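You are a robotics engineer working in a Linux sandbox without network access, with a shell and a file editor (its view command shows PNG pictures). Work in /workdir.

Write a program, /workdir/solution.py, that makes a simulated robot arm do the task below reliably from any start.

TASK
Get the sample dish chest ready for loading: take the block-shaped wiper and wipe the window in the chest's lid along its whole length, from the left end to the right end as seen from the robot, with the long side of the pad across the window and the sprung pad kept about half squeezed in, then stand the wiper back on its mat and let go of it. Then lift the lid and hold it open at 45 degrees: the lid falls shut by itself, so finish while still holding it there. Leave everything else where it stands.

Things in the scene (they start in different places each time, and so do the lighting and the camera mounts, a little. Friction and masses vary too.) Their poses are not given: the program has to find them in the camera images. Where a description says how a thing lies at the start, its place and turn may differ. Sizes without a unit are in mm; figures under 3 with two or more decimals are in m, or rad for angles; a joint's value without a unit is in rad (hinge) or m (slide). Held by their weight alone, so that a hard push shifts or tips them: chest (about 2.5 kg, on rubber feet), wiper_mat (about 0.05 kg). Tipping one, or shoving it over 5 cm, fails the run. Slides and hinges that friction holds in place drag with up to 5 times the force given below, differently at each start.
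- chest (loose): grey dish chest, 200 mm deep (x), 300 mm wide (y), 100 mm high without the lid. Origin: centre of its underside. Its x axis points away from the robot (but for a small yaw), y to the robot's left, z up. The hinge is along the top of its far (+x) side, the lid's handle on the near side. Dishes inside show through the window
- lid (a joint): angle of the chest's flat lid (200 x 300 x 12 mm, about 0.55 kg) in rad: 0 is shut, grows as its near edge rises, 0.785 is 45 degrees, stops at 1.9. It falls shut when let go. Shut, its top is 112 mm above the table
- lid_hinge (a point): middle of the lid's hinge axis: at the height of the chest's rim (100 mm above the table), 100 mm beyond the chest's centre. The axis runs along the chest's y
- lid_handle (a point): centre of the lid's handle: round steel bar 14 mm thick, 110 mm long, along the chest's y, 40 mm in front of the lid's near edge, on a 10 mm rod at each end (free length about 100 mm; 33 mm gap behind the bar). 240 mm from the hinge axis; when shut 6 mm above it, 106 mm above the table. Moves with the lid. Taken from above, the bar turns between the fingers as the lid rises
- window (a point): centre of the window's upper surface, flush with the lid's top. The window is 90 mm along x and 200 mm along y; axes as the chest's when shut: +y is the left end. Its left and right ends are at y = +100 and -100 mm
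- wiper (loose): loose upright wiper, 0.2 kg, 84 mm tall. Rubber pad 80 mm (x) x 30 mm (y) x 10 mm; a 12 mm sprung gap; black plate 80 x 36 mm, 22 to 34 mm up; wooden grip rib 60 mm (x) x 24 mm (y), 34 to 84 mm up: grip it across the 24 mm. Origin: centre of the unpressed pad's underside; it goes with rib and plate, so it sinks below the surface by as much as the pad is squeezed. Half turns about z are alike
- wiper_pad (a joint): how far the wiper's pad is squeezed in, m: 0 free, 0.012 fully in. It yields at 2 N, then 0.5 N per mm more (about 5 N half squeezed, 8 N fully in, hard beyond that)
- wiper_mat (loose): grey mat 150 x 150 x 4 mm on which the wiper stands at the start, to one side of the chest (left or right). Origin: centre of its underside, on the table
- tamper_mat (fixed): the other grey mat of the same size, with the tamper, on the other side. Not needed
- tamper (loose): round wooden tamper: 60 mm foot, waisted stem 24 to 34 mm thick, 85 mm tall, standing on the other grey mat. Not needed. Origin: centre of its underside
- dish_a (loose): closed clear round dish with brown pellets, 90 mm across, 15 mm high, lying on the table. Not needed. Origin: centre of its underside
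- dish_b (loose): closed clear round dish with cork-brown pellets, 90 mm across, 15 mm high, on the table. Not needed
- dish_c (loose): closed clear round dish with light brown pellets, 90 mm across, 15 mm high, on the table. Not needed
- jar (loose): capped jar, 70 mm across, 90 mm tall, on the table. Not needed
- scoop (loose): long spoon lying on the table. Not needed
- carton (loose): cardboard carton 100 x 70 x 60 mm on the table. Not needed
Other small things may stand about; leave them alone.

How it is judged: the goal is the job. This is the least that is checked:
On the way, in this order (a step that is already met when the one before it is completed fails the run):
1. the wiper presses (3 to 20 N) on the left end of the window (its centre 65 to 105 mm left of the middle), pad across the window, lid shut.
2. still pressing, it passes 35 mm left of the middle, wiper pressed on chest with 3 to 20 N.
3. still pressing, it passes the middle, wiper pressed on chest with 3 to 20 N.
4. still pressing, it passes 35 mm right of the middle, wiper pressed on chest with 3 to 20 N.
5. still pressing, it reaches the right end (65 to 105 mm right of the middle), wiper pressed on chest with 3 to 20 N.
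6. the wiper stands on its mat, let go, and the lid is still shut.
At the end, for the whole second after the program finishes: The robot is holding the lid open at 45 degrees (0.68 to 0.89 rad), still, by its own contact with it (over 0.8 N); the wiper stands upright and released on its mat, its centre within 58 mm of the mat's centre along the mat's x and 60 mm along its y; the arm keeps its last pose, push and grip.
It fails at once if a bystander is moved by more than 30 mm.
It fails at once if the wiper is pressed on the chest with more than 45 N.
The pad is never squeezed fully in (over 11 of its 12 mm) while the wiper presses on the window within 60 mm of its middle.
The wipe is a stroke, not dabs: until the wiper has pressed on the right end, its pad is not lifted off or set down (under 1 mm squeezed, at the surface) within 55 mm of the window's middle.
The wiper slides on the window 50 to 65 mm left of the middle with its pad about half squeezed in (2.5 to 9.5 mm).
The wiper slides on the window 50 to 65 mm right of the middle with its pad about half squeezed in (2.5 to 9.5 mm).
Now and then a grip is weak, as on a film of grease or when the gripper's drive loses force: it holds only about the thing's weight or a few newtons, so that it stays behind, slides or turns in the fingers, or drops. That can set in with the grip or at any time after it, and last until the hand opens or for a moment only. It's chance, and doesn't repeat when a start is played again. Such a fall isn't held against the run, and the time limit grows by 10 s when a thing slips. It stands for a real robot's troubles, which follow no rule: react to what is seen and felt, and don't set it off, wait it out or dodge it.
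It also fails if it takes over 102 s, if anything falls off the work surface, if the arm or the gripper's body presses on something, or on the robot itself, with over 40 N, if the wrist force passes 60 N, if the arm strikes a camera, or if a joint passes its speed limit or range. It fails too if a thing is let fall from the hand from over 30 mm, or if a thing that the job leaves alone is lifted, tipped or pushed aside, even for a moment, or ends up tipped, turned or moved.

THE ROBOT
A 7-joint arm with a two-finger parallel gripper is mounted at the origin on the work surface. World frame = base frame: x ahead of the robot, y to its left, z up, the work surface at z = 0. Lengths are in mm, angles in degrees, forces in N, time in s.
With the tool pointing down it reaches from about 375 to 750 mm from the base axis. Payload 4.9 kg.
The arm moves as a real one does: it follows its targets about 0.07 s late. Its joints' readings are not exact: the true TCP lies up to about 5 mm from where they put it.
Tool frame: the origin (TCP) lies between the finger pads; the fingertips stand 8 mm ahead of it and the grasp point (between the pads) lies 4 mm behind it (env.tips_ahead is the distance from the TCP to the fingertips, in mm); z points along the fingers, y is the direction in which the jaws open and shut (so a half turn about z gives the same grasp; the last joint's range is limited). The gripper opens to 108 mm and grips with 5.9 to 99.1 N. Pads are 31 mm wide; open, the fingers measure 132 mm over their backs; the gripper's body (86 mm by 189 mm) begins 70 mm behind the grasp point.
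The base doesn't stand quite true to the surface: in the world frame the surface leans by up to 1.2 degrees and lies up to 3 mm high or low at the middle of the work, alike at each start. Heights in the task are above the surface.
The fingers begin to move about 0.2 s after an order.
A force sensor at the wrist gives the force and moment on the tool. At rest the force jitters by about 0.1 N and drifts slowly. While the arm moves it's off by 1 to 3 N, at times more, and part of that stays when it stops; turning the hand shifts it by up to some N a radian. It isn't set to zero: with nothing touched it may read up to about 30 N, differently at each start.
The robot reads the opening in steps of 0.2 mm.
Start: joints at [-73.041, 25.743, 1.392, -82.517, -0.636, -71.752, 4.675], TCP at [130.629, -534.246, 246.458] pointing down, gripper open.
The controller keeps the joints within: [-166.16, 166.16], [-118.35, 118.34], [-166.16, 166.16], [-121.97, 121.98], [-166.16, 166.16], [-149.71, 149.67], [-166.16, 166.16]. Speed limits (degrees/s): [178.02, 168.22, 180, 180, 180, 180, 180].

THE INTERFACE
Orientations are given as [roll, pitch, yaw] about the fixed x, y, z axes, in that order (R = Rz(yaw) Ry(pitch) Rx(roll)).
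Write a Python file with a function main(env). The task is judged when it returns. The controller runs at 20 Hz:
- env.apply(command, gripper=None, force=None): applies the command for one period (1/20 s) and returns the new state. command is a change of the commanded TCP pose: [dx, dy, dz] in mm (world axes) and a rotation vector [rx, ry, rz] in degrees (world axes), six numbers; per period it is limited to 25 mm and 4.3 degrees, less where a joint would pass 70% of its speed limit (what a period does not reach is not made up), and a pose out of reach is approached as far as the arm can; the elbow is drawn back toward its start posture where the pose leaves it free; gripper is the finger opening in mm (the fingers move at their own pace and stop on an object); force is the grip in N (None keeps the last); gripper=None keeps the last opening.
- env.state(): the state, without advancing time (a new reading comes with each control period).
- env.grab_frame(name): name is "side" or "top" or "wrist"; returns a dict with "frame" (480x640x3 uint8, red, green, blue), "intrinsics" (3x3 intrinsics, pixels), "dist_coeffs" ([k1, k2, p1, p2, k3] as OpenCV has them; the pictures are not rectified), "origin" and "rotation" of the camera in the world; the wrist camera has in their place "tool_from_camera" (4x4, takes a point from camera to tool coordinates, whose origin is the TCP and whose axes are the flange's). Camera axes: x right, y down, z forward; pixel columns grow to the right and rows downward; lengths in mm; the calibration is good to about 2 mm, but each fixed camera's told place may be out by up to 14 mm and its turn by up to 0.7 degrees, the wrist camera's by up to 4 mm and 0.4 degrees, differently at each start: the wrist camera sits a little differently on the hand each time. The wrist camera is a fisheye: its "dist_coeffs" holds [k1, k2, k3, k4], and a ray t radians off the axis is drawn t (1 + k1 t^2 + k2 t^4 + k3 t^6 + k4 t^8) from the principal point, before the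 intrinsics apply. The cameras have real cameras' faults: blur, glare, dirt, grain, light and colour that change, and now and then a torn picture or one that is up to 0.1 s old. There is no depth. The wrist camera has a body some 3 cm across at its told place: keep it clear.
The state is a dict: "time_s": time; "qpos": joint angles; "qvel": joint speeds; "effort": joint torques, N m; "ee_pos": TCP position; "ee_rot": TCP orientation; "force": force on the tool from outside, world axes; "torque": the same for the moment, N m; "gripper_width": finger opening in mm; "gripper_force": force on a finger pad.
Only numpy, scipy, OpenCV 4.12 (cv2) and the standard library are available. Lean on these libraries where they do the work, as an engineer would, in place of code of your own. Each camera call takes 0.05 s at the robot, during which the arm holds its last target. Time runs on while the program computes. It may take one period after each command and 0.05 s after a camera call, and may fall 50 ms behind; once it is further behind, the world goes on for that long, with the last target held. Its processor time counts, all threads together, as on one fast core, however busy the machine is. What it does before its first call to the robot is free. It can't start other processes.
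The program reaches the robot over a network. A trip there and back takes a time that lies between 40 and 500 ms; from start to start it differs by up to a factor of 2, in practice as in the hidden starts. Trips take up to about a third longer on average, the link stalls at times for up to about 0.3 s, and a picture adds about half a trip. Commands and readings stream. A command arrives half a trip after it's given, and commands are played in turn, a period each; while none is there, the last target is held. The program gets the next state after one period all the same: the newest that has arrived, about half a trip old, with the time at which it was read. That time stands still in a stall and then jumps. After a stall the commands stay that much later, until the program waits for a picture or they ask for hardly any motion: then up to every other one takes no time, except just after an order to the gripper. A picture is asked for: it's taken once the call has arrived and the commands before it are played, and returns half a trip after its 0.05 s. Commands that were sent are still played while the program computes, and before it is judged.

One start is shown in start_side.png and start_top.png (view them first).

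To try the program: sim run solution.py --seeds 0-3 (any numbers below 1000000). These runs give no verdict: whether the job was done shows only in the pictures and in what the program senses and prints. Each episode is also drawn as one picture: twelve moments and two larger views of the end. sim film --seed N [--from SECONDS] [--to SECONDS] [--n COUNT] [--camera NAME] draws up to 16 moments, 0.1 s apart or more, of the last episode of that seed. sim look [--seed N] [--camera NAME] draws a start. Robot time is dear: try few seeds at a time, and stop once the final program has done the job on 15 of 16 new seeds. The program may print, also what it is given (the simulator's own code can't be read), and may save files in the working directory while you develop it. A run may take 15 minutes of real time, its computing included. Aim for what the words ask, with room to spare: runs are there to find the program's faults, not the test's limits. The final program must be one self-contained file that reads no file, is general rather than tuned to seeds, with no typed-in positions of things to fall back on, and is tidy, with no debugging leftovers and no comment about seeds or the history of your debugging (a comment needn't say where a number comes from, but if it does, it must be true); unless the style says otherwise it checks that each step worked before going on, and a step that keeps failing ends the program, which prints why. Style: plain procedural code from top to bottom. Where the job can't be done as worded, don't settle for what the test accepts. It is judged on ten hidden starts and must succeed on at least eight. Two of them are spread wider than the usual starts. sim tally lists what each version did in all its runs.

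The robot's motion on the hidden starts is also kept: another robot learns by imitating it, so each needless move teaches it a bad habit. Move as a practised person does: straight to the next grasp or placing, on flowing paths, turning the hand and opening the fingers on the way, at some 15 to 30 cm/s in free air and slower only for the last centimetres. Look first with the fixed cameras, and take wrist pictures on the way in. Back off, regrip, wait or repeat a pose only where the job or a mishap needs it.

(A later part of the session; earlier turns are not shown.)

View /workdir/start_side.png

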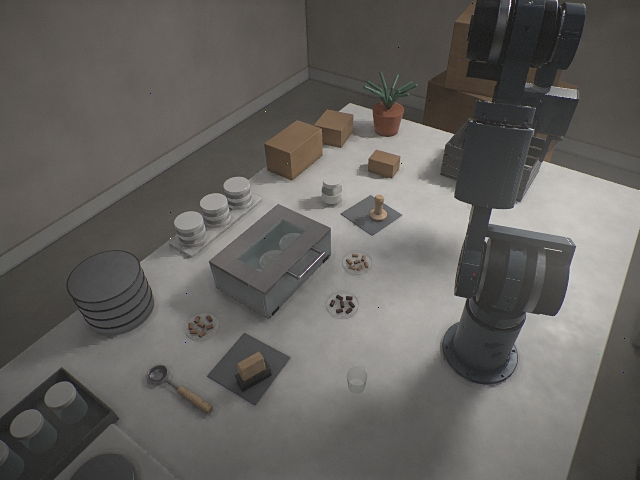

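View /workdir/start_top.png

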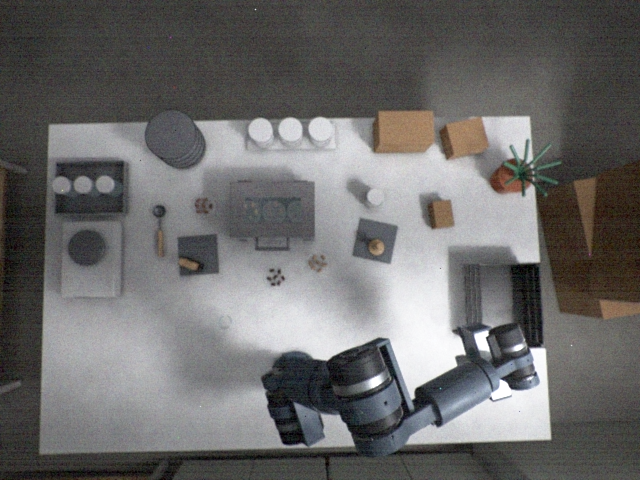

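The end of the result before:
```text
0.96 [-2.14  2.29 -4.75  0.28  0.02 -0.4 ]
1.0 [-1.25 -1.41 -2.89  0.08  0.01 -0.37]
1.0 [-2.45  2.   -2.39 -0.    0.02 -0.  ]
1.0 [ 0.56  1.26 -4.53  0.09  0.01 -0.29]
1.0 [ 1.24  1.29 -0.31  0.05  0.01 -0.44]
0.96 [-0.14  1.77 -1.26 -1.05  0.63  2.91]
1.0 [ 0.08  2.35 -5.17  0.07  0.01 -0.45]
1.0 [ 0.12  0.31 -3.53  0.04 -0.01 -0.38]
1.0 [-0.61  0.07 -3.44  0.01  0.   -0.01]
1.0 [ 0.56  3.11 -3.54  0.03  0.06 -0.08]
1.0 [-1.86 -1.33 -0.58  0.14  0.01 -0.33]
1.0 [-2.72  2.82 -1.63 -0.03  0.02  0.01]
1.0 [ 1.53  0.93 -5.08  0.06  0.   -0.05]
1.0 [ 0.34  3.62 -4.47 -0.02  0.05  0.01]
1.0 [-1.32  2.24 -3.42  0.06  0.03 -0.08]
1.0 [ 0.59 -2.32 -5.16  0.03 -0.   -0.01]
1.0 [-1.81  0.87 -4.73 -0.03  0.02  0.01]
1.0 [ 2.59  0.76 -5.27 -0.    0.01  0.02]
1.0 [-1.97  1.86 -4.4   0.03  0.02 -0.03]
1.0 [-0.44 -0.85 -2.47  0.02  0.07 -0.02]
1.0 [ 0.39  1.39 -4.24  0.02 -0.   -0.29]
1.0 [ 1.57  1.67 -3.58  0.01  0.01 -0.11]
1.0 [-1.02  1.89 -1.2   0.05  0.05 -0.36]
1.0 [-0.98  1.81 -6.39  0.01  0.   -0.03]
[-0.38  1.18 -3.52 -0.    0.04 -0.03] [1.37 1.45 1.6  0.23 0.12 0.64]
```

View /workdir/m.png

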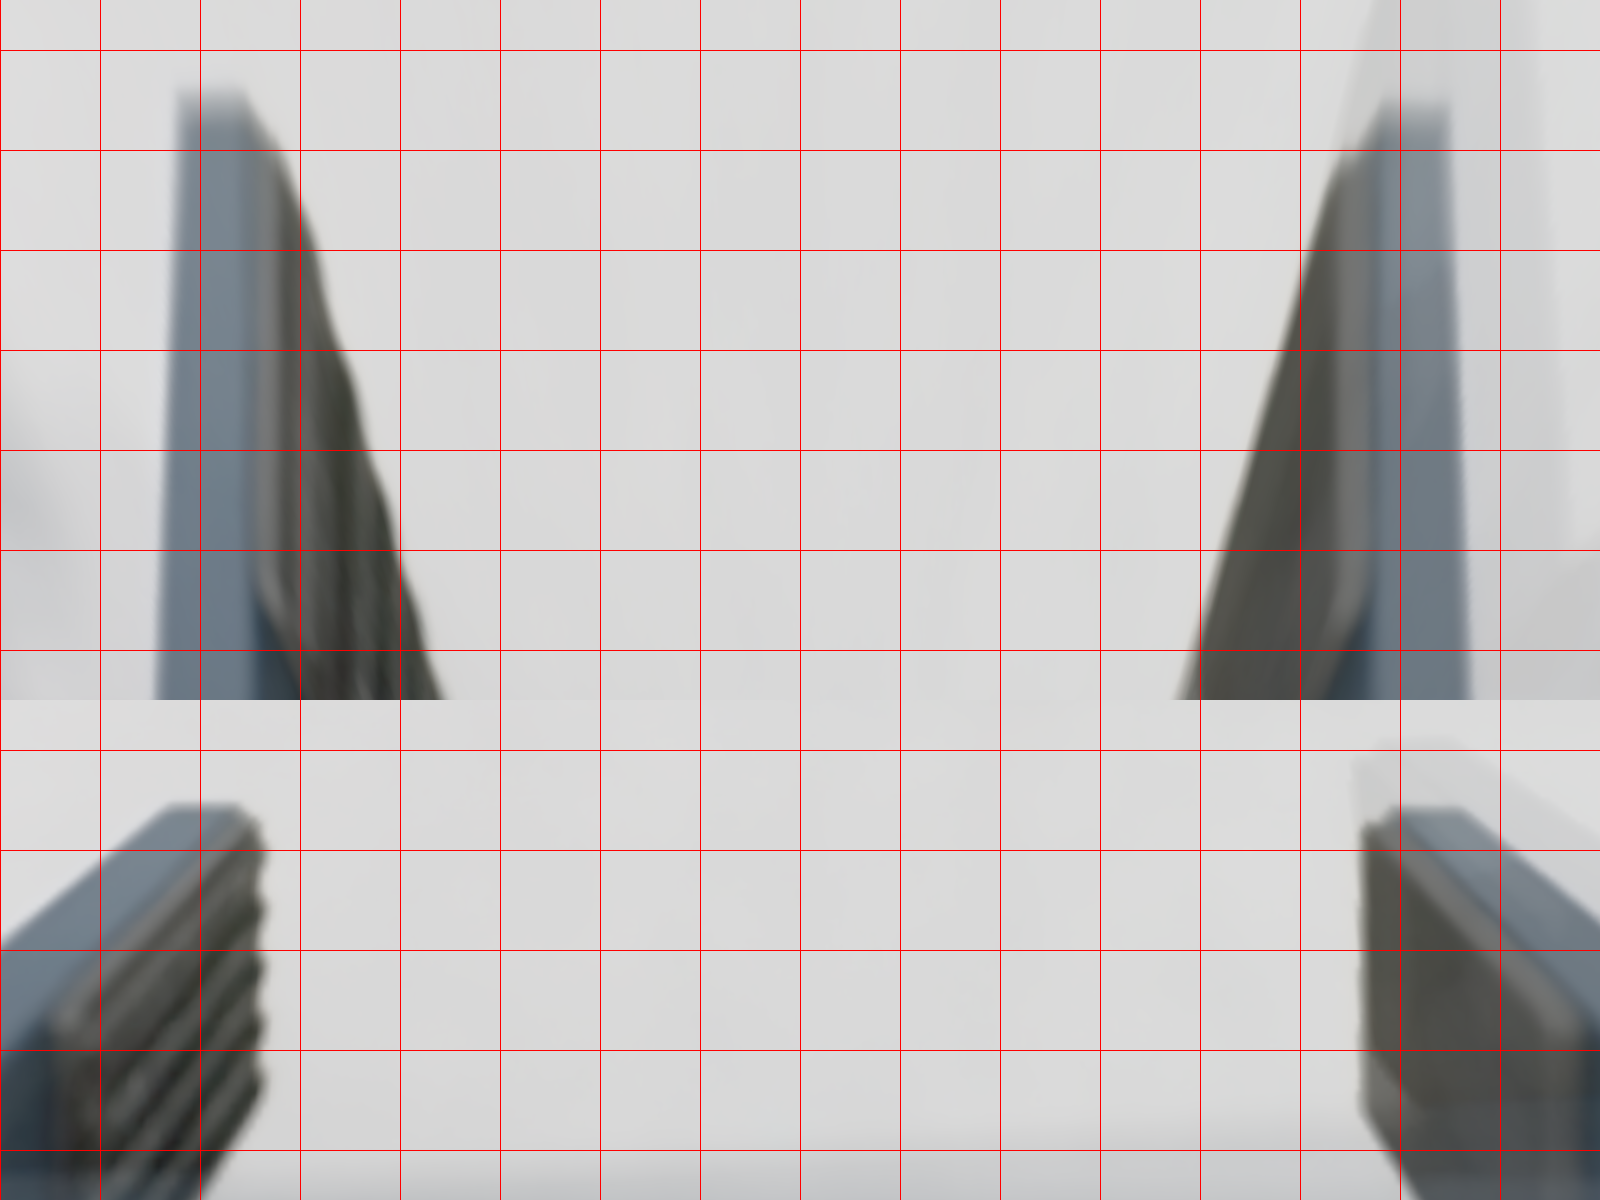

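```bash
cd /workdir; python3 - <<'E'
s=open('dev/vis.py').read()
s=s.replace('''        choice = np.argmax(np.sqrt(peaks) * np.exp(-0.5 * (steps / search) ** 2), axis=1)
''','''        # The points vote on one shift of the whole outline; each then takes the edge nearest to that.
        ticks = np.linspace(-search, search, 2 * min(search, 16) + 1)
        offsets = across @ np.array([s for s in itertools.product(ticks, ticks) if np.hypot(*s) <= search]).T
        votes = cv2.GaussianBlur(np.sqrt(np.minimum(inner, 0.1)), (0, 1), max(1, search / 5))
        votes = np.take_along_axis(votes, np.int32(np.round(2 * (offsets + search))), axis=1).sum(axis=0)
        nearness = (steps - offsets[:, [np.argmax(votes)]]) / max(2, search / 4)
        choice = np.argmax(np.sqrt(peaks) * np.exp(-0.5 * nearness ** 2), axis=1)
''').replace("(0, 1), max(1, search / 5))","(0, 1), max(1, search / 5))")
s+='''

FINGER_EDGES = [edge for s in (1, -1) for edge in (
    ((15, s * 57, 8), (15, s * 63, 8)), ((15.5, s * 63.6, 4), (15.5, s * 65.4, -45)), ((11, s * 54.8, 8), (-13, s * 54.8, 8)))]

PERIOD = 0.05
POINTING_DOWN = pose(angles=[180, 0, 0])


def hand_pose(arm):
    return pose(arm["state"]["ee_pos"], arm["state"]["ee_rot"])


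def step(arm, target=None, opening=None, grip=None):
    """Command a hand pose (None: the last one) for one period."""
    target = arm["target"] if target is None else target
    turn = Rotation.from_matrix(target[:3, :3] @ arm["target"][:3, :3].T).as_rotvec(degrees=True)
    arm["state"] = arm["env"].apply(np.r_[target[:3, 3] - arm["target"][:3, 3], turn], gripper=opening, force=grip)
    arm["target"] = target


def path(start, via, end, speed=280.0, start_speed=0.0, end_speed=0.0, straight=(0, 0)):
    """Hand poses, one per period, along a rounded path; the hand does not turn in the `straight` ends."""
    points = np.array([start[:3, 3], *via, end[:3, 3]])
    degree = min(2, len(points) - 1)
    knots = np.r_[[0] * degree, np.linspace(0, 1, len(points) - degree + 1), [1] * degree]
    curve = BSpline(knots, points, degree)(np.linspace(0, 1, 300))
    run = np.r_[0, np.cumsum(np.linalg.norm(np.diff(curve, axis=0), axis=1) + 1e-6)]
    ends = Rotation.from_matrix([start[:3, :3], end[:3, :3]])
    before, after = np.minimum(straight, run[-1] / 3)
    turned = np.clip((run - before) / (run[-1] - before - after), 0, 1)
    turned = turned ** 2 * (3 - 2 * turned)
    degrees_per_mm = np.degrees((ends[1] * ends[0].inv()).magnitude()) * np.gradient(turned, run)
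    speeds = np.minimum(speed, TURN_RATE / (degrees_per_mm + 1e-9))
    speeds[[0, -1]] = start_speed, end_speed
    speeds = np.sqrt(np.min(speeds ** 2 + 2 * ACCELERATION * np.abs(run - run[:, None]), axis=1))
    times = np.r_[0, np.cumsum(2 * np.diff(run) / (speeds[1:] + speeds[:-1]))]
    ticks = np.linspace(0, times[-1], int(times[-1] / PERIOD) + 2)[1:]
    poses = np.tile(np.eye(4), (len(ticks), 1, 1))
    poses[:, :3, :3] = Slerp([0, 1], ends)(np.interp(ticks, times, turned)).as_matrix()
    poses[:, :3, 3] = np.column_stack([np.interp(ticks, times, axis) for axis in curve.T])
    return poses
TURN_RATE=75.; ACCELERATION=600.

def hand_boxes(opening):
    return [((-18, opening / 2 - 1, -80), (18, opening / 2 + 15, 10)), ((-18, -opening / 2 - 15, -80), (18, 1 - opening / 2, 10)),
            ((-45, -100, -170), (45, 100, -124)), ((-22, -100, -124), (22, 100, -72))]
'''
open('dev/vis.py','w').write(s)
E
python3 dev/t2.py | tail -1
cat > dev/rec.py <<'E'

import pickle as _pk
_main = main
def main(env):
    log=[]
    class Rec:
        tips_ahead=env.tips_ahead
        def state(s): return env.state()
        def apply(s,c,gripper=None,force=None):
            st=env.apply(c,gripper=gripper,force=force); log.append(('a',np.array(c),gripper,st)); return st
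        def grab_frame(s,n):
            f=env.grab_frame(n); log.append(('f',n,f,env.state())); return f
    try: _main(Rec())
    finally:
        tag='%.3f'%[l[2]['origin'][0] for l in log if l[0]=='f' and l[1]=='top'][0]
        print('TAG',tag)
        _pk.dump(log,open('/workdir/data/r_%s.pkl'%tag,'wb'))
E
cat > dev/run.sh <<'E'
#!/bin/bash
# usage: run.sh seeds files...
cd /workdir; S=$1; shift; cat "$@" dev/rec.py > dev/_run.py; sim run dev/_run.py --seeds $S > g.log
python3 - <<'P'
import re,os
t=open('g.log').read()
for s,tag in re.findall(r'seed (\d+):.*?TAG (\S+)',t,re.S): os.rename('data/r_%s.pkl'%tag,'data/run%s.pkl'%s)
P
grep -v TAG g.log
E
chmod +x dev/run.sh
cat > dev/exp1.py <<'E'

def desc(T): return np.r_[T[:3,3],Rotation.from_matrix(T[:3,:3]).as_euler('xyz',degrees=True)].round(2).tolist()
def main(env):
    top,side=[make_view(env.grab_frame(n),None) for n in('top','side')]
    w=make_view(env.grab_frame('wrist'),np.eye(4))
    sh,F=fit_edges(w,np.eye(4),FINGER_EDGES,[],1.5,[2,2,2,.25,.25,.25],[14,4,3]); print('fingers',sh,desc(F))
    arm={'env':env,'state':env.state()}; arm['target']=hand_pose(arm)
    def wait(n,**k):
        for i in range(n): step(arm,**k); k={}
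    def look():
        wait(3); f=env.grab_frame('wrist'); arm['state']=env.state()
        v=make_view(f,hand_pose(arm)@np.linalg.inv(F)); v['hand']=hand_pose(arm); v['blockers']=hand_boxes(arm['state']['gripper_width']); return v
    def go(via,end,opening=None,**k):
        for T in path(arm['target'],via,end,**k): step(arm,T,opening); opening=None
    _,chest,out=survey(top,side)
    o=max(out,key=lambda o:o[2][0][0]+o[2][1][0]-sum(o[3])); mat=o[1]; wiper=o[2][0][1]
    hover=wiper@pose([0,0,145])@POINTING_DOWN
    go([[400,-330,260],hover[:3,3]+[0,0,70]] if hover[1,3]>0 else [hover[:3,3]+[0,0,90]],hover,64)
    v=look(); print('track',(hand_pose(arm)-arm['target'])[:3,3])
    sc,w2=match_shape(v,WIPER_PARTS,[wiper@pose(angles=[0,0,a]) for a in range(-30,31,6)],50)
    sh,m2=fit_edges(v,pose((w2-wiper)[:3,3])@mat,box_edges([MAT]),[],6,[10,10,8,.5,.5,4],[20,6,3]); print('mat',sh,desc(mat),desc(m2))
    w2[2,3]=m2[2,3]+4
    sh,w3=fit_edges(v,w2,box_edges([RIB,PLATE]),[RIB,PLATE],4,[4,4,3,.5,.5,5],[10,4,3]); print('wiper',sc,sh,desc(wiper),desc(w2),desc(w3))
    grasp=w3@pose([0,0,34+8+5])@POINTING_DOWN
    go([grasp[:3,3]+[0,0,80],grasp[:3,3]+[0,0,40]],grasp,44,speed=150,straight=(0,40))
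    wait(20,opening=0,grip=40)
    chest=pose((m2-mat)[:3,3]*[1,1,0])@chest
    at=lambda x,y,h: chest@pose([x,y,LID_TOP+47+h])@POINTING_DOWN
    h=at(0,85,40)
    go([[*grasp[:2,3],h[2,3]+10]],h,straight=(30,0))
    v=look()
    sh,ih=fit_edges(v,hand_pose(arm)@np.linalg.inv(grasp)@w3,box_edges([RIB,PLATE]),[RIB,PLATE],3,[3,1,4,1,4,1],[10,4,3]); print('inhand',sh,desc(np.linalg.inv(ih)@hand_pose(arm)@POINTING_DOWN))
    v['blockers']+= [((-42,-20,-40),(42,20,47))]
    sh,chest=fit_edges(v,chest,box_edges([CHEST,WINDOW]),[CHEST],8,[10,10,8,1,1,3],[24,8,3]); print('chest',sh,desc(chest))
    def probe(x,y):
        go([],at(x,y,14),speed=150); wait(10); f0=None
        for i in range(70):
            step(arm,at(x,y,14-.5*i))
            if i==12: f0=arm['state']['force'][2]
            if f0 is not None and arm['state']['force'][2]-f0>3.8: break
        wait(10); return 14-.5*i
    for p in((0,-85),(-55,0),(55,0)):
        probe(*p); go([],at(*p,14))
    h=probe(0,85)
    go([],at(0,-85,h),speed=70); wait(10)
    place=m2@pose([0,0,51])@pose(angles=[0,0,yaw_of(chest)-yaw_of(m2)])@POINTING_DOWN
    go([at(0,-85,50)[:3,3],[*place[:2,3],220]],pose([0,0,10])@place,end_speed=10)
    go([],pose([0,0,-2])@place,speed=10,start_speed=10)
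    wait(15,opening=44)
    hh=chest@pose(HANDLE+[0,0,60],[0,0,-90 if place[1,3]<0 else 90])@POINTING_DOWN
    go([[*place[:2,3],110],[*place[:2,3],190]],hh,straight=(70,0))
    v=look()
    sh,c2=fit_edges(v,chest,box_edges([CHEST,WINDOW]),[CHEST],8,[10,10,8,1,1,3],[12,5,3]); print('chest',sh,desc(c2))
    g=c2@np.linalg.inv(chest)@hh@pose([0,0,70])
    go([g[:3,3]+[0,0,40]],g,36,speed=100)
    wait(20,opening=0,grip=25)
    for u in np.linspace(0,1,60):
        T=g.copy(); T[:3,3]=transform(c2@pose(HINGE,[0,45*u*u*(3-2*u),0]),HANDLE-HINGE)+g[:3,3]-transform(c2,HANDLE); step(arm,T)
    wait(10); look(); env.grab_frame('side')
E
dev/run.sh 5-6 dev/vis.py dev/exp1.py
```

```text
[-0.24  1.21 -3.52  0.04  0.02 -0.15] [1.55 1.46 1.6  0.06 0.02 0.17]
seed 5: ran (43.86 s, 0.61 s of it while the program computed)
  peaks (forces smoothed over 0.04 s; joint_speed as a share of its limit): {'wrist_N': 11.64, 'joint_speed': 0.55}
  printed:
    fingers 1.0 [3.45, 2.39, 1.11, 0.0, -0.02, 0.01]
    track [ 0.45154545 -0.79779752  1.3797254 ]
    mat 1.0 [420.77, 278.96, 0.0, 0.0, 0.0, -15.0] [420.11, 276.61, -4.05, 0.01, 0.0, -15.8]
    wiper 0.6762959957122803 0.45255474452554745 [442.37, 301.78, 4.0, 0.0, 0.0, 10.0] [443.77, 303.72, -0.05, 0.0, 0.0, 10.0] [444.61, 300.75, 3.9, -0.85, -0.26, 7.67]
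    inhand 0.673469387755102 [2.34, 1.81, 41.74, 1.15, -0.61, 0.2]
    chest 0.8046875 [638.85, -20.42, -7.32, 0.11, -0.29, -4.93]
    chest 0.6271186440677966 [638.32, -19.35, -4.4, 0.15, -0.23, -4.97]
seed 6: ran (45.58 s, 0.59 s of it while the program computed)
  peaks (forces smoothed over 0.04 s; joint_speed as a share of its limit): {'wrist_N': 15.73, 'joint_speed': 0.58}
  printed:
    fingers 1.0 [0.37, 2.4, -2.78, 0.11, -0.05, -0.39]
    track [ 0.69626873 -0.80187785  1.65163723]
    mat 0.8805970149253731 [412.08, 403.89, 0.0, 0.0, 0.0, -5.0] [418.31, 412.07, 0.08, -0.04, -0.18, -5.23]
    wiper 0.7403318881988525 0.7226277372262774 [421.21, 426.74, 4.0, 0.0, 0.0, 10.0] [430.56, 433.39, 4.08, 0.0, 0.0, 16.0] [429.58, 432.56, 1.51, 0.54, 0.1, 13.15]
    inhand 0.6979166666666666 [3.33, 0.75, 49.57, 0.04, 1.25, 0.17]
    chest 0.6614173228346457 [563.68, 41.92, -5.12, 0.62, 0.05, -2.82]
    chest 0.7272727272727273 [566.16, 38.95, -6.35, 0.69, -0.28, -3.24]
seed 5 drawn, picture: /workdir/pics/film_28_5.png
seed 6 drawn, picture: /workdir/pics/film_28_6.png
2 run
```

```bash
cd /workdir; python3 -c "import matplotlib;print(matplotlib.__version__)"; python3 - <<'E'
import pickle,cv2,numpy as np
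rows=[]
for s in (5,6):
    L=pickle.load(open('data/run%d.pkl'%s,'rb'))
    rows+=[l[2]['frame'][...,::-1] for l in L if l[0]=='f' and l[1]=='wrist'][1:]
cv2.imwrite('m.png',np.vstack([np.hstack([rows[i][:380],rows[i+4][:380]]) for i in range(4)]))
E
```

View /workdir/m.png

View /workdir/pics/film_28_5.png

```text
Traceback (most recent call last):
  File "<string>", line 1, in <module>
    import matplotlib;print(matplotlib.__version__)
    ^^^^^^^^^^^^^^^^^
ModuleNotFoundError: No module named 'matplotlib'
```

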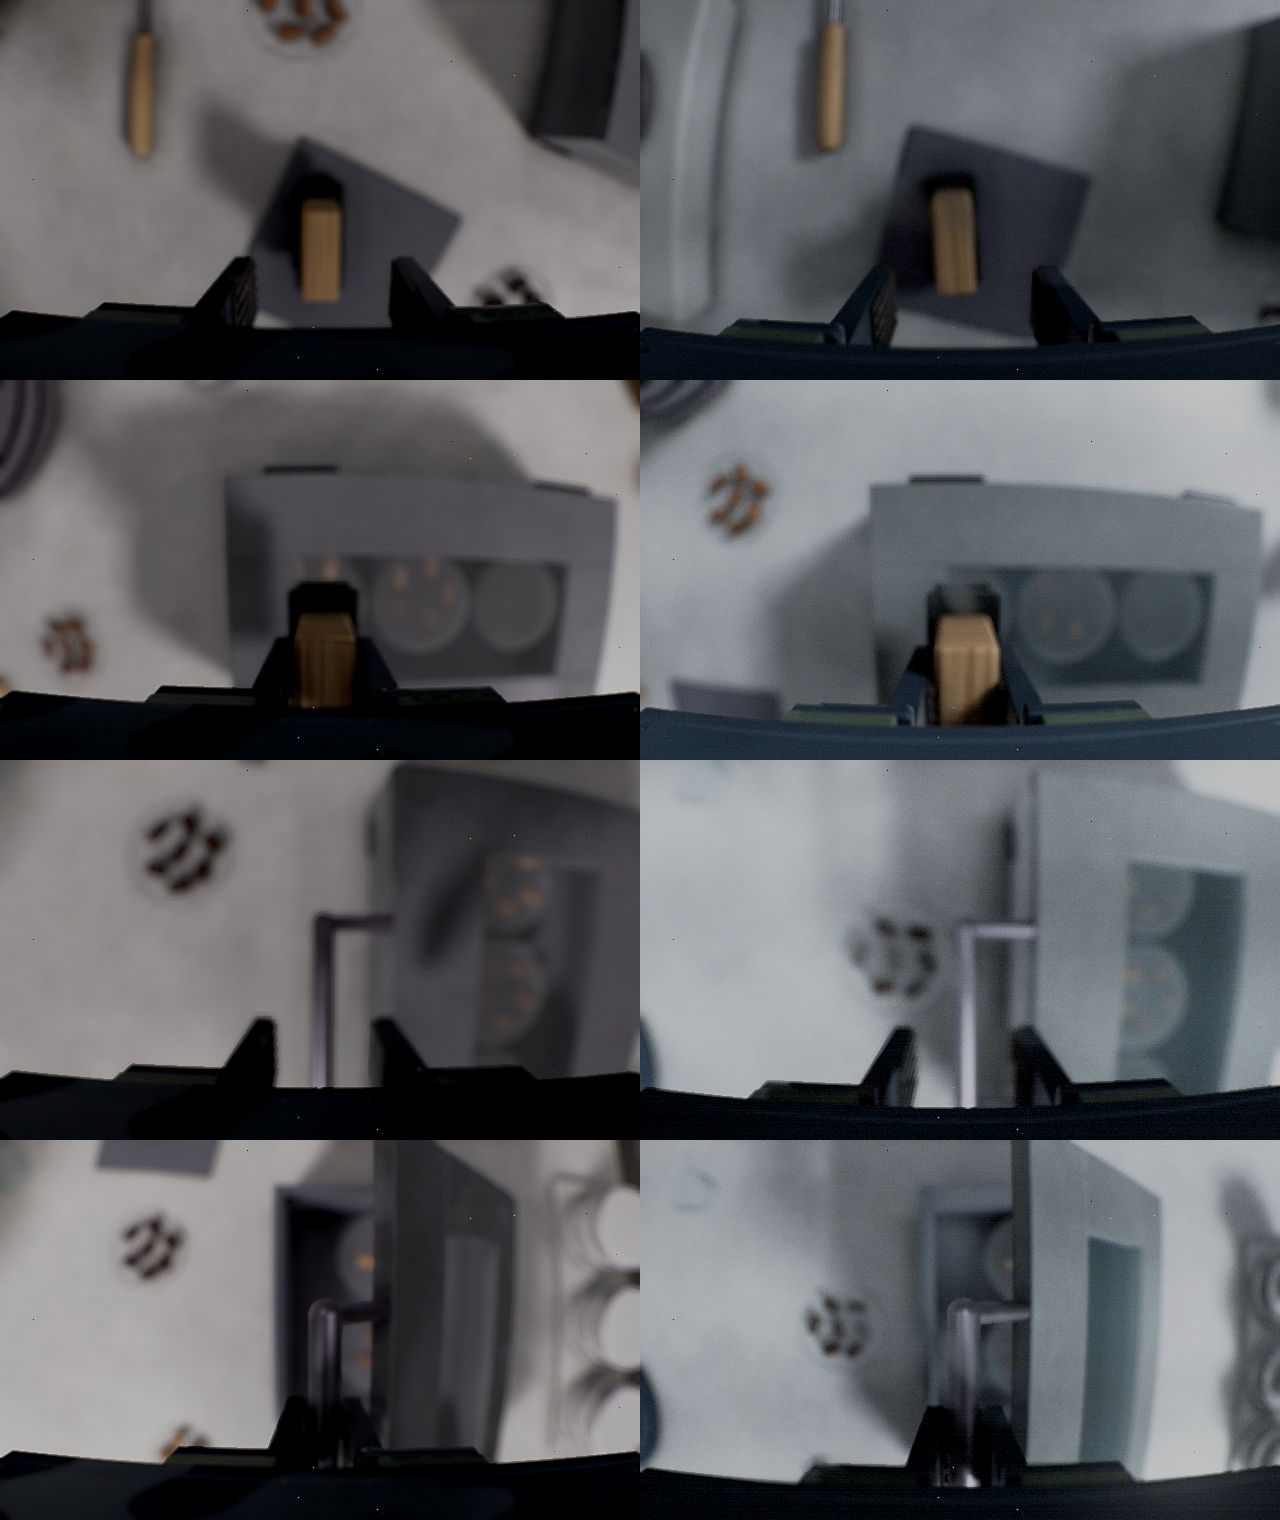

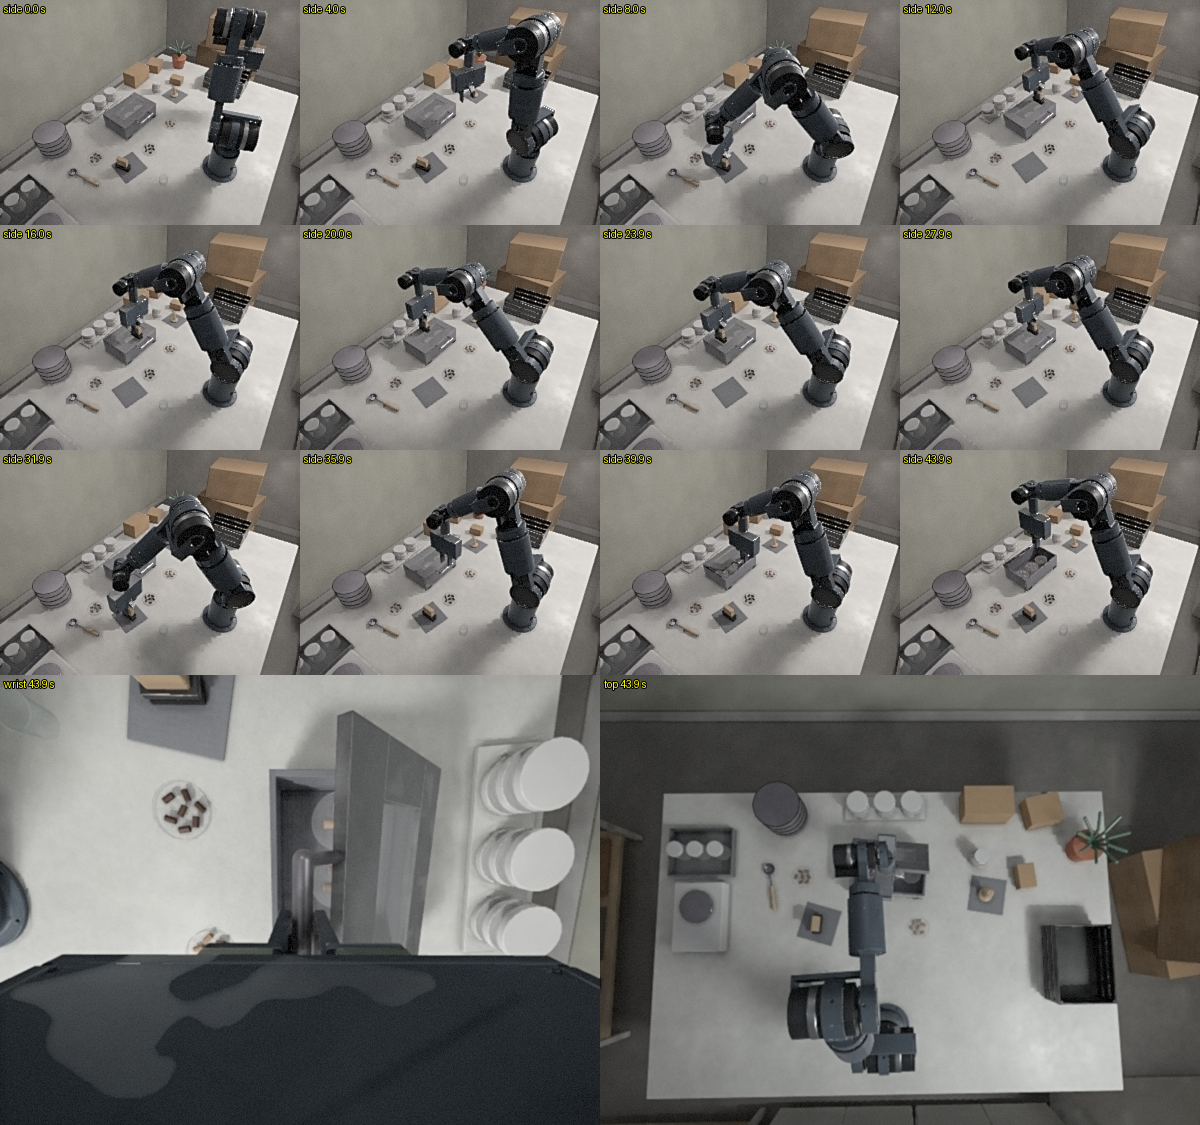

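```bash
cd /workdir; cat > dev/plot.py <<'E'
import pickle,cv2,numpy as np,sys
def load(s):
    L=pickle.load(open('/workdir/data/run%s.pkl'%s,'rb')); A=[l for l in L if l[0]=='a']
    d={k:np.array([l[3][k] for l in A]) for k in A[0][3]}
    d['cmd']=np.cumsum([l[1][:3] for l in A],0)+L[0][3]['ee_pos']; return d,L
def panel(t,Y,name,t0,t1,W=1800,H=200):
    im=np.full((H,W,3),255,np.uint8); m=(t>=t0)&(t<=t1); Y=np.array(Y).reshape(len(t),-1)[m]; t=t[m]
    lo,hi=Y.min(),Y.max()+1e-6
    st=[s for s in(.05,.1,.2,.5,1,2,5,10,20,50,100,200) if (hi-lo)/s<H/16][0]
    fy=lambda y:H-5-(y-lo)/(hi-lo)*(H-10)
    for y in np.arange(np.ceil(lo/st)*st,hi,st): cv2.line(im,(0,int(fy(y))),(W,int(fy(y))),(225,)*3); cv2.putText(im,'%g'%round(y,2),(0,int(fy(y))),0,.35,(0,0,0))
    for x in range(int(t0)+1,int(t1)+1): X=int((x-t0)/(t1-t0)*W); cv2.line(im,(X,0),(X,H),(225,)*3); cv2.putText(im,str(x),(X,H-2),0,.35,(0,0,0))
    for y,c in zip(Y.T,[(0,0,255),(0,160,0),(255,0,0),(0,0,0),(200,0,200),(0,200,200),(200,200,0)]):
        cv2.polylines(im,[np.int32(np.c_[(t-t0)/(t1-t0)*W,fy(y)])],False,c,1,cv2.LINE_AA)
    cv2.putText(im,name,(50,14),0,.5,(0,0,0)); im[-1]=0; return im
if __name__=='__main__':
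    P=[]
    for s in sys.argv[1].split(','):
        d,L=load(s); t=d['time_s']; t0,t1=(float(sys.argv[2]),float(sys.argv[3])) if len(sys.argv)>2 else (0,t[-1])
        P+=[panel(t,d['force']-d['force'][0],'force '+s,t0,t1,H=340),panel(t,d['ee_pos'][:,2],'z',t0,t1,H=130),panel(t,d['torque']-d['torque'][0],'torque',t0,t1,H=130),panel(t,np.c_[np.minimum(d['gripper_width'],50),d['gripper_force']],'grip',t0,t1,H=110)]
    cv2.imwrite('/workdir/m.png',np.vstack(P))
E
python3 dev/plot.py 5,6
```

View /workdir/m.png

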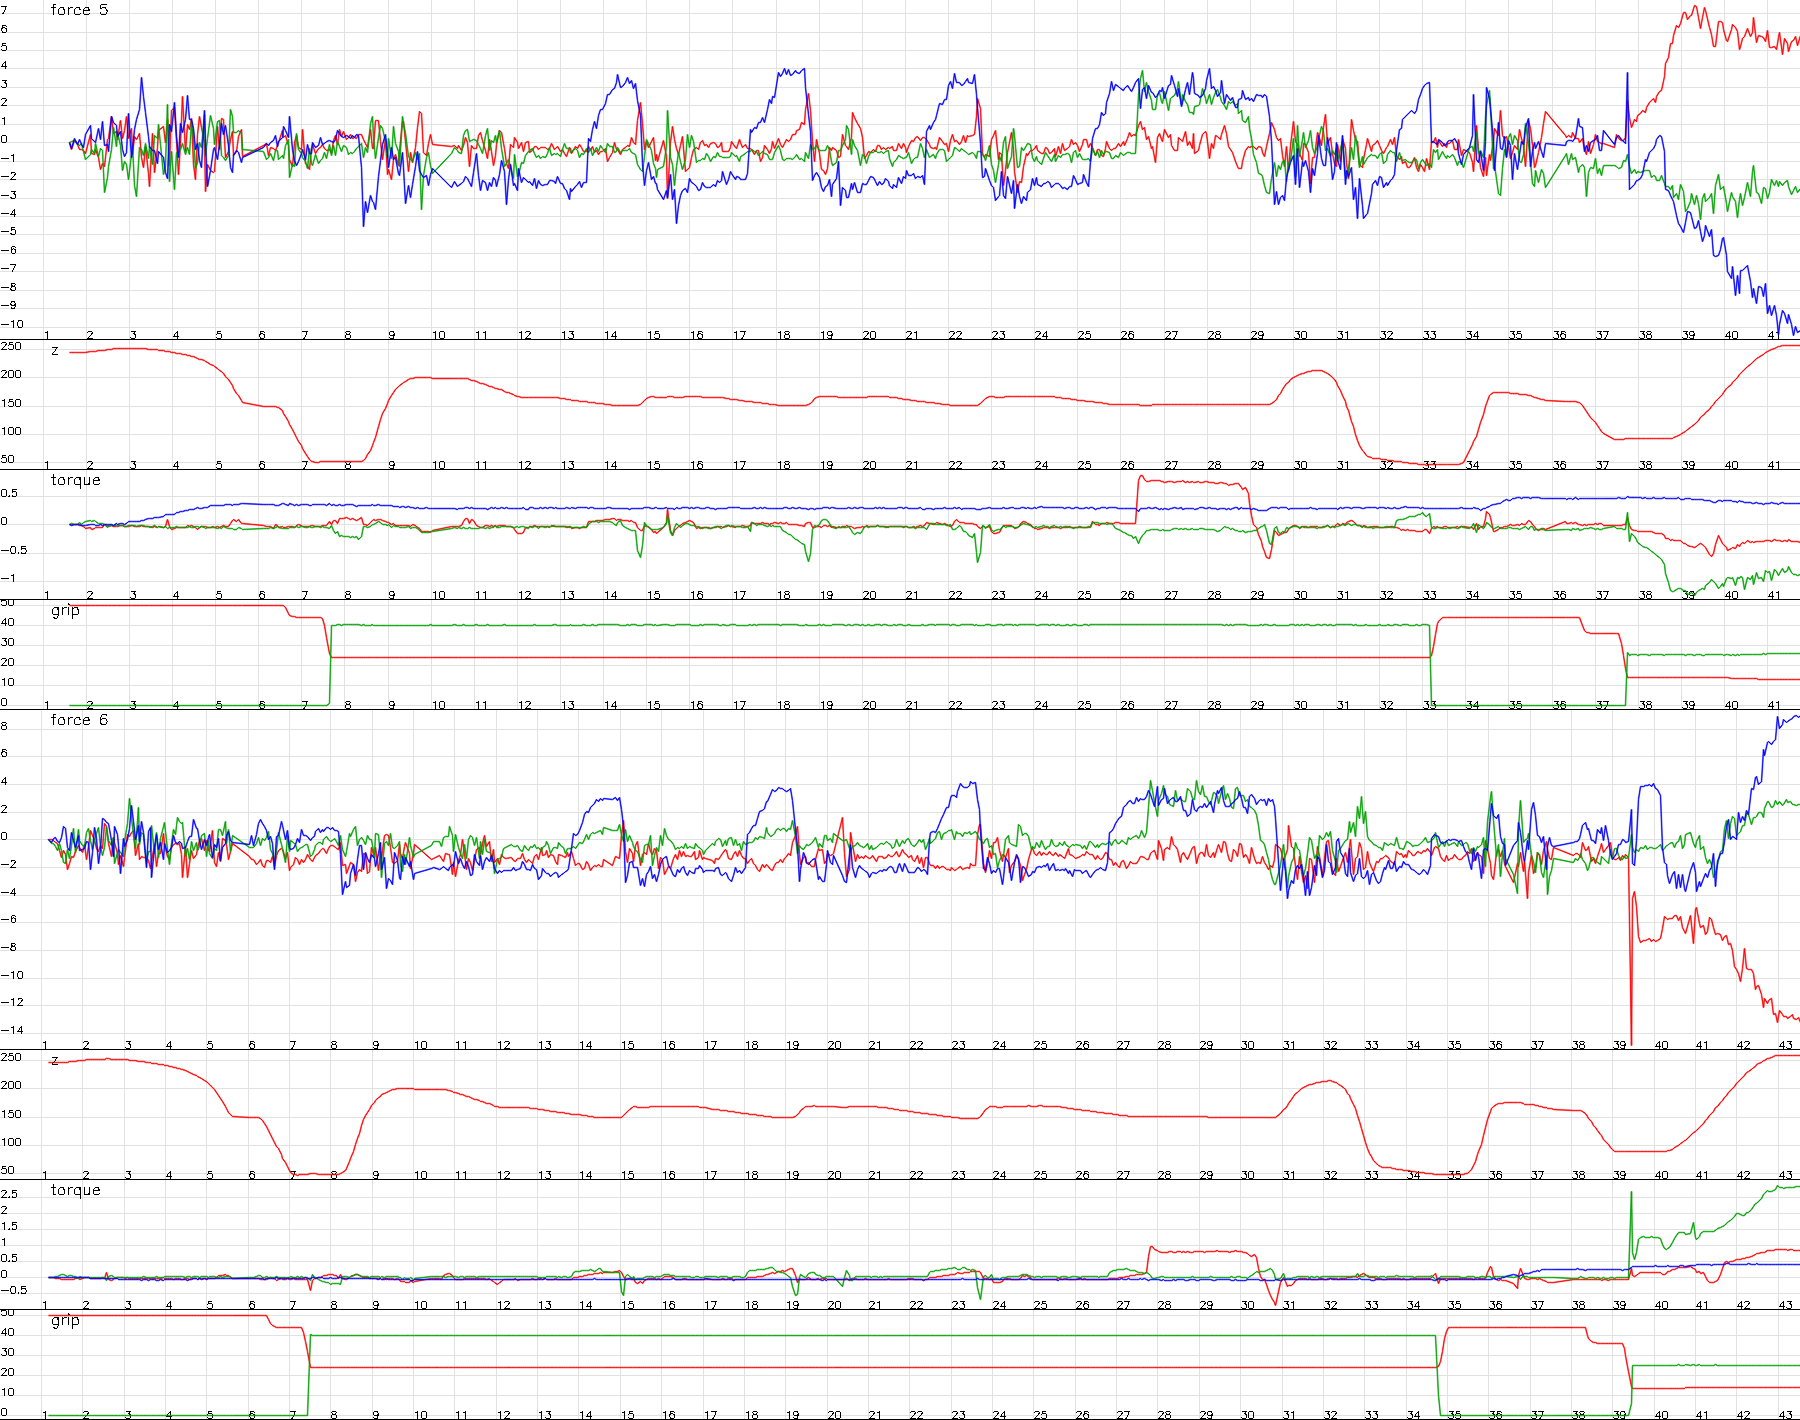

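```bash
cd /workdir; cat > dev/t3.py <<'E'
import sys; sys.path.insert(0,'dev')
from plot import *
np.set_printoptions(precision=2,suppress=True,linewidth=200)
for s,W in ((5,[(12.6,14.4),(16.5,18.2),(20.6,22.2),(24.4,26),(31.9,33)]),(6,[(12.6,14.6),(16.8,18.8),(21,23.3),(25.5,27.4),(33.5,34.5)])):
    d,L=load(s);t=d['time_s']
    for a,b in W:
        m=(t>a)&(t<b); z=d['ee_pos'][m,2]; f=d['force'][m,2]
        zs=np.arange(z.min(),z.max(),.1); sq=zs[:,None]-z; r=f-(np.clip(sq*4,0,2)+.5*np.maximum(sq,0)); k=r.std(1).argmin()
        c=sq[k]>1
        print(s,d['ee_pos'][m][-1],'touch %.1f'%zs[k],'rms %.2f'%r[k].std(), np.polyfit(sq[k][c],f[c]-f[sq[k]<0].mean(),1) if c.sum()>2 else '',(d['ee_pos']-d['cmd'])[m][-1])
    for i,l in enumerate(L):
        if l[0]=='f' and 5<i<len(L)-4:
            for j in range(i-1,i+4): print('  ',L[j][0],L[j][3]['time_s'],L[j][3]['ee_pos'],L[j][3]['ee_rot'],np.abs(L[j][3]['qvel']).max().round(2))
    m=(t>6.9)&(t<8.4); print(np.c_[t,d['ee_pos'],d['ee_pos']-d['cmd'],d['gripper_width'],d['gripper_force']][m][::2])
    print(np.unique(np.diff(t).round(2),return_counts=True))
E
python3 dev/t3.py
```

```text
5 [ 630.86 -105.59  151.01] touch 157.4 rms 0.29 [0.49 2.4 ] [ 0.12 -0.25  0.49]
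5 [583.4  -16.18 150.53] touch 158.4 rms 0.31 [0.49 1.74] [ 0.15 -0.25  0.63]
5 [692.99 -25.64 150.99] touch 157.4 rms 0.30 [0.5 2.2] [ 0.15 -0.26  0.54]
5 [645.49  63.79 152.36] touch 158.2 rms 0.30 [0.56 2.18] [ 0.15 -0.24  0.52]
5 [420.14 276.38  45.89] touch 52.0 rms 0.27 [0.36 2.53] [ 0.03 -0.22  0.94]
   a 5.6333 [440.92 302.39 156.29] [-179.95   -0.02   10.19] 10.89
   f 6.0083 [442.82 300.98 150.38] [179.97  -0.17   9.95] 0.35
   a 6.1167 [442.53 301.3  150.01] [179.98  -0.12   9.98] 0.36
   a 6.1833 [442.4  301.43 149.8 ] [179.99  -0.09  10.  ] 0.33
   a 6.2333 [442.33 301.46 149.68] [179.99  -0.08  10.  ] 0.23
   a 10.0333 [641.13  67.9  199.82] [-179.97   -0.1    -5.34] 9.52
   f 10.4 [644.39  64.8  199.35] [-179.99   -0.06   -5.19] 0.11
   a 10.4833 [644.41  64.76 199.36] [-179.99   -0.06   -5.19] 0.06
   a 10.5417 [644.41  64.74 199.36] [-179.99   -0.06   -5.19] 0.04
   a 10.6 [644.41  64.73 199.36] [-180.     -0.06   -5.19] 0.03
   a 35.85 [496.04  -0.08 160.71] [179.63  -0.16  84.64] 18.35
   f 36.2417 [498.52  -8.39 158.87] [179.68  -0.16  85.12] 0.28
   a 36.3 [498.5   -8.36 158.8 ] [179.69  -0.16  85.13] 0.1
   a 36.3417 [498.49  -8.36 158.77] [179.69  -0.16  85.13] 0.1
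   a 36.3833 [498.47  -8.36 158.72] [179.7   -0.16  85.13] 0.1
[[  6.93 443.83 301.52  86.33  -0.48   0.11  32.71  43.96   0.  ]
 [  7.02 443.8  301.57  74.46  -0.51   0.15  23.57  43.96   0.  ]
 [  7.12 443.6  301.17  60.21  -0.71  -0.24   9.32  43.96   0.  ]
 [  7.22 443.73 300.66  52.28  -0.58  -0.75   1.38  43.96   0.  ]
 [  7.32 443.55 300.55  50.18  -0.76  -0.86  -0.72  43.96   0.  ]
 [  7.43 443.9  300.83  50.89  -0.41  -0.58  -0.01  43.96   0.  ]
 [  7.52 444.3  301.08  51.48  -0.01  -0.33   0.58  39.52   0.  ]
 [  7.63 444.62 301.38  52.1    0.32  -0.03   1.2   25.53   0.73]
 [  7.73 444.63 301.36  52.02   0.33  -0.05   1.12  23.98  39.77]
 [  7.83 444.62 301.38  51.78   0.31  -0.04   0.88  23.75  40.02]
 [  7.92 444.56 301.35  51.6    0.25  -0.06   0.7   23.75  40.  ]
 [  8.03 444.51 301.32  51.49   0.21  -0.09   0.59  23.75  40.  ]
 [  8.12 444.49 301.31  51.44   0.16  -0.08  -2.44  23.75  40.  ]
 [  8.23 444.49 301.31  51.41  -0.12   0.25 -11.37  23.75  40.  ]
 [  8.32 444.47 301.3   51.53  -1.41   1.74 -25.96  23.75  40.  ]]
(array([0.  , 0.02, 0.03, 0.04, 0.05, 0.06, 0.07, 0.08, 0.11, 0.14, 0.15, 0.26, 0.45, 0.48]), array([  9,  21,  71, 142, 313, 124,  57,  32,   2,   1,   1,   1,   2,   1]))
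6 [559.61 -44.81 149.88] touch 156.1 rms 0.27 [0.53 1.91] [ 0.08 -0.09 -6.01]
6 [508.84  42.83 149.34] touch 156.4 rms 0.30 [0.52 2.3 ] [ 0.06 -0.13  0.43]
6 [618.74  37.43 148.28] touch 155.7 rms 0.25 [0.56 1.93] [ 0.09 -0.13  0.46]
6 [567.97 125.   151.24] touch 156.5 rms 0.26 [0.51 2.38] [ 0.06 -0.14  0.46]
6 [418.18 411.91  51.05] touch 51.1 rms 0.28  [ 0.03 -0.21  1.98]
   a 5.6333 [420.54 426.67 151.56] [179.94  -0.06  10.1 ] 9.38
   f 5.9 [421.9  425.94 150.65] [179.99  -0.19   9.93] 1.36
   a 6.0417 [421.48 426.26 150.14] [179.99  -0.13   9.98] 0.4
   a 6.0833 [421.35 426.35 149.97] [179.99  -0.11   9.99] 0.37
   a 6.125 [421.28 426.39 149.82] [179.99  -0.09  10.  ] 0.32
   a 10.0333 [570.45 132.09 199.46] [180.    -0.14  -2.81] 4.18
   f 10.3167 [571.19 130.85 199.16] [-179.99   -0.11   -2.7 ] 0.13
   a 10.4333 [571.17 130.95 199.15] [-179.99   -0.11   -2.69] 0.06
   a 10.4833 [571.17 130.95 199.15] [-179.99   -0.11   -2.69] 0.12
   a 10.4833 [571.17 130.95 199.15] [-179.99   -0.11   -2.69] 0.12
   a 37.575 [424.52  60.44 164.  ] [179.92  -0.68  86.69] 24.74
   f 37.9917 [423.51  47.16 161.45] [-179.92   -0.66   87.23] 0.42
   a 38.0417 [423.6   47.22 161.44] [-179.93   -0.66   87.24] 0.11
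   a 38.0917 [423.66  47.24 161.46] [-179.94   -0.67   87.24] 0.06
   a 38.1417 [423.7   47.24 161.48] [-179.94   -0.67   87.24] 0.06
[[  6.94 430.01 431.78  63.21   0.27  -0.37  14.7   43.96   0.  ]
 [  7.03 429.42 431.45  52.95  -0.33  -0.7    4.44  43.96   0.  ]
 [  7.13 429.17 431.41  48.09  -0.58  -0.74  -0.42  43.96   0.  ]
 [  7.24 429.15 431.41  48.13  -0.6   -0.74  -0.38  43.96   0.  ]
 [  7.35 429.66 431.86  48.93  -0.09  -0.3    0.43  41.07   0.  ]
 [  7.43 429.86 431.98  49.43   0.12  -0.17   0.92  31.75   0.  ]
 [  7.55 430.   432.13  49.79   0.25  -0.02   1.28  23.98  39.75]
 [  7.63 429.98 432.12  49.63   0.23  -0.03   1.12  23.98  39.75]
 [  7.74 429.96 432.12  49.34   0.21  -0.03   0.83  23.98  39.75]
 [  7.83 429.96 432.11  49.2    0.21  -0.04   0.69  23.98  39.75]
 [  7.94 429.95 432.1   49.13   0.2   -0.05   0.62  23.98  39.75]
 [  8.04 429.94 432.09  49.09   0.18  -0.04  -2.35  23.98  39.75]
 [  8.13 429.9  432.05  49.05  -0.04   0.31 -11.09  23.98  39.75]
 [  8.24 429.64 431.82  50.    -1.14   1.86 -24.56  23.98  39.75]
 [  8.35 428.66 430.67  56.65  -4.5    5.78 -37.47  23.98  39.75]]
(array([0.  , 0.01, 0.02, 0.03, 0.04, 0.05, 0.06, 0.07, 0.08, 0.09, 0.12, 0.13, 0.14, 0.15, 0.18, 0.21, 0.23, 0.4 , 0.41, 0.47]), array([ 18,   1,  16,  68, 176, 283, 170,  74,   6,   1,   2,   1,   1,   1,   1,   1,   2,   1,   1,   1]))
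```

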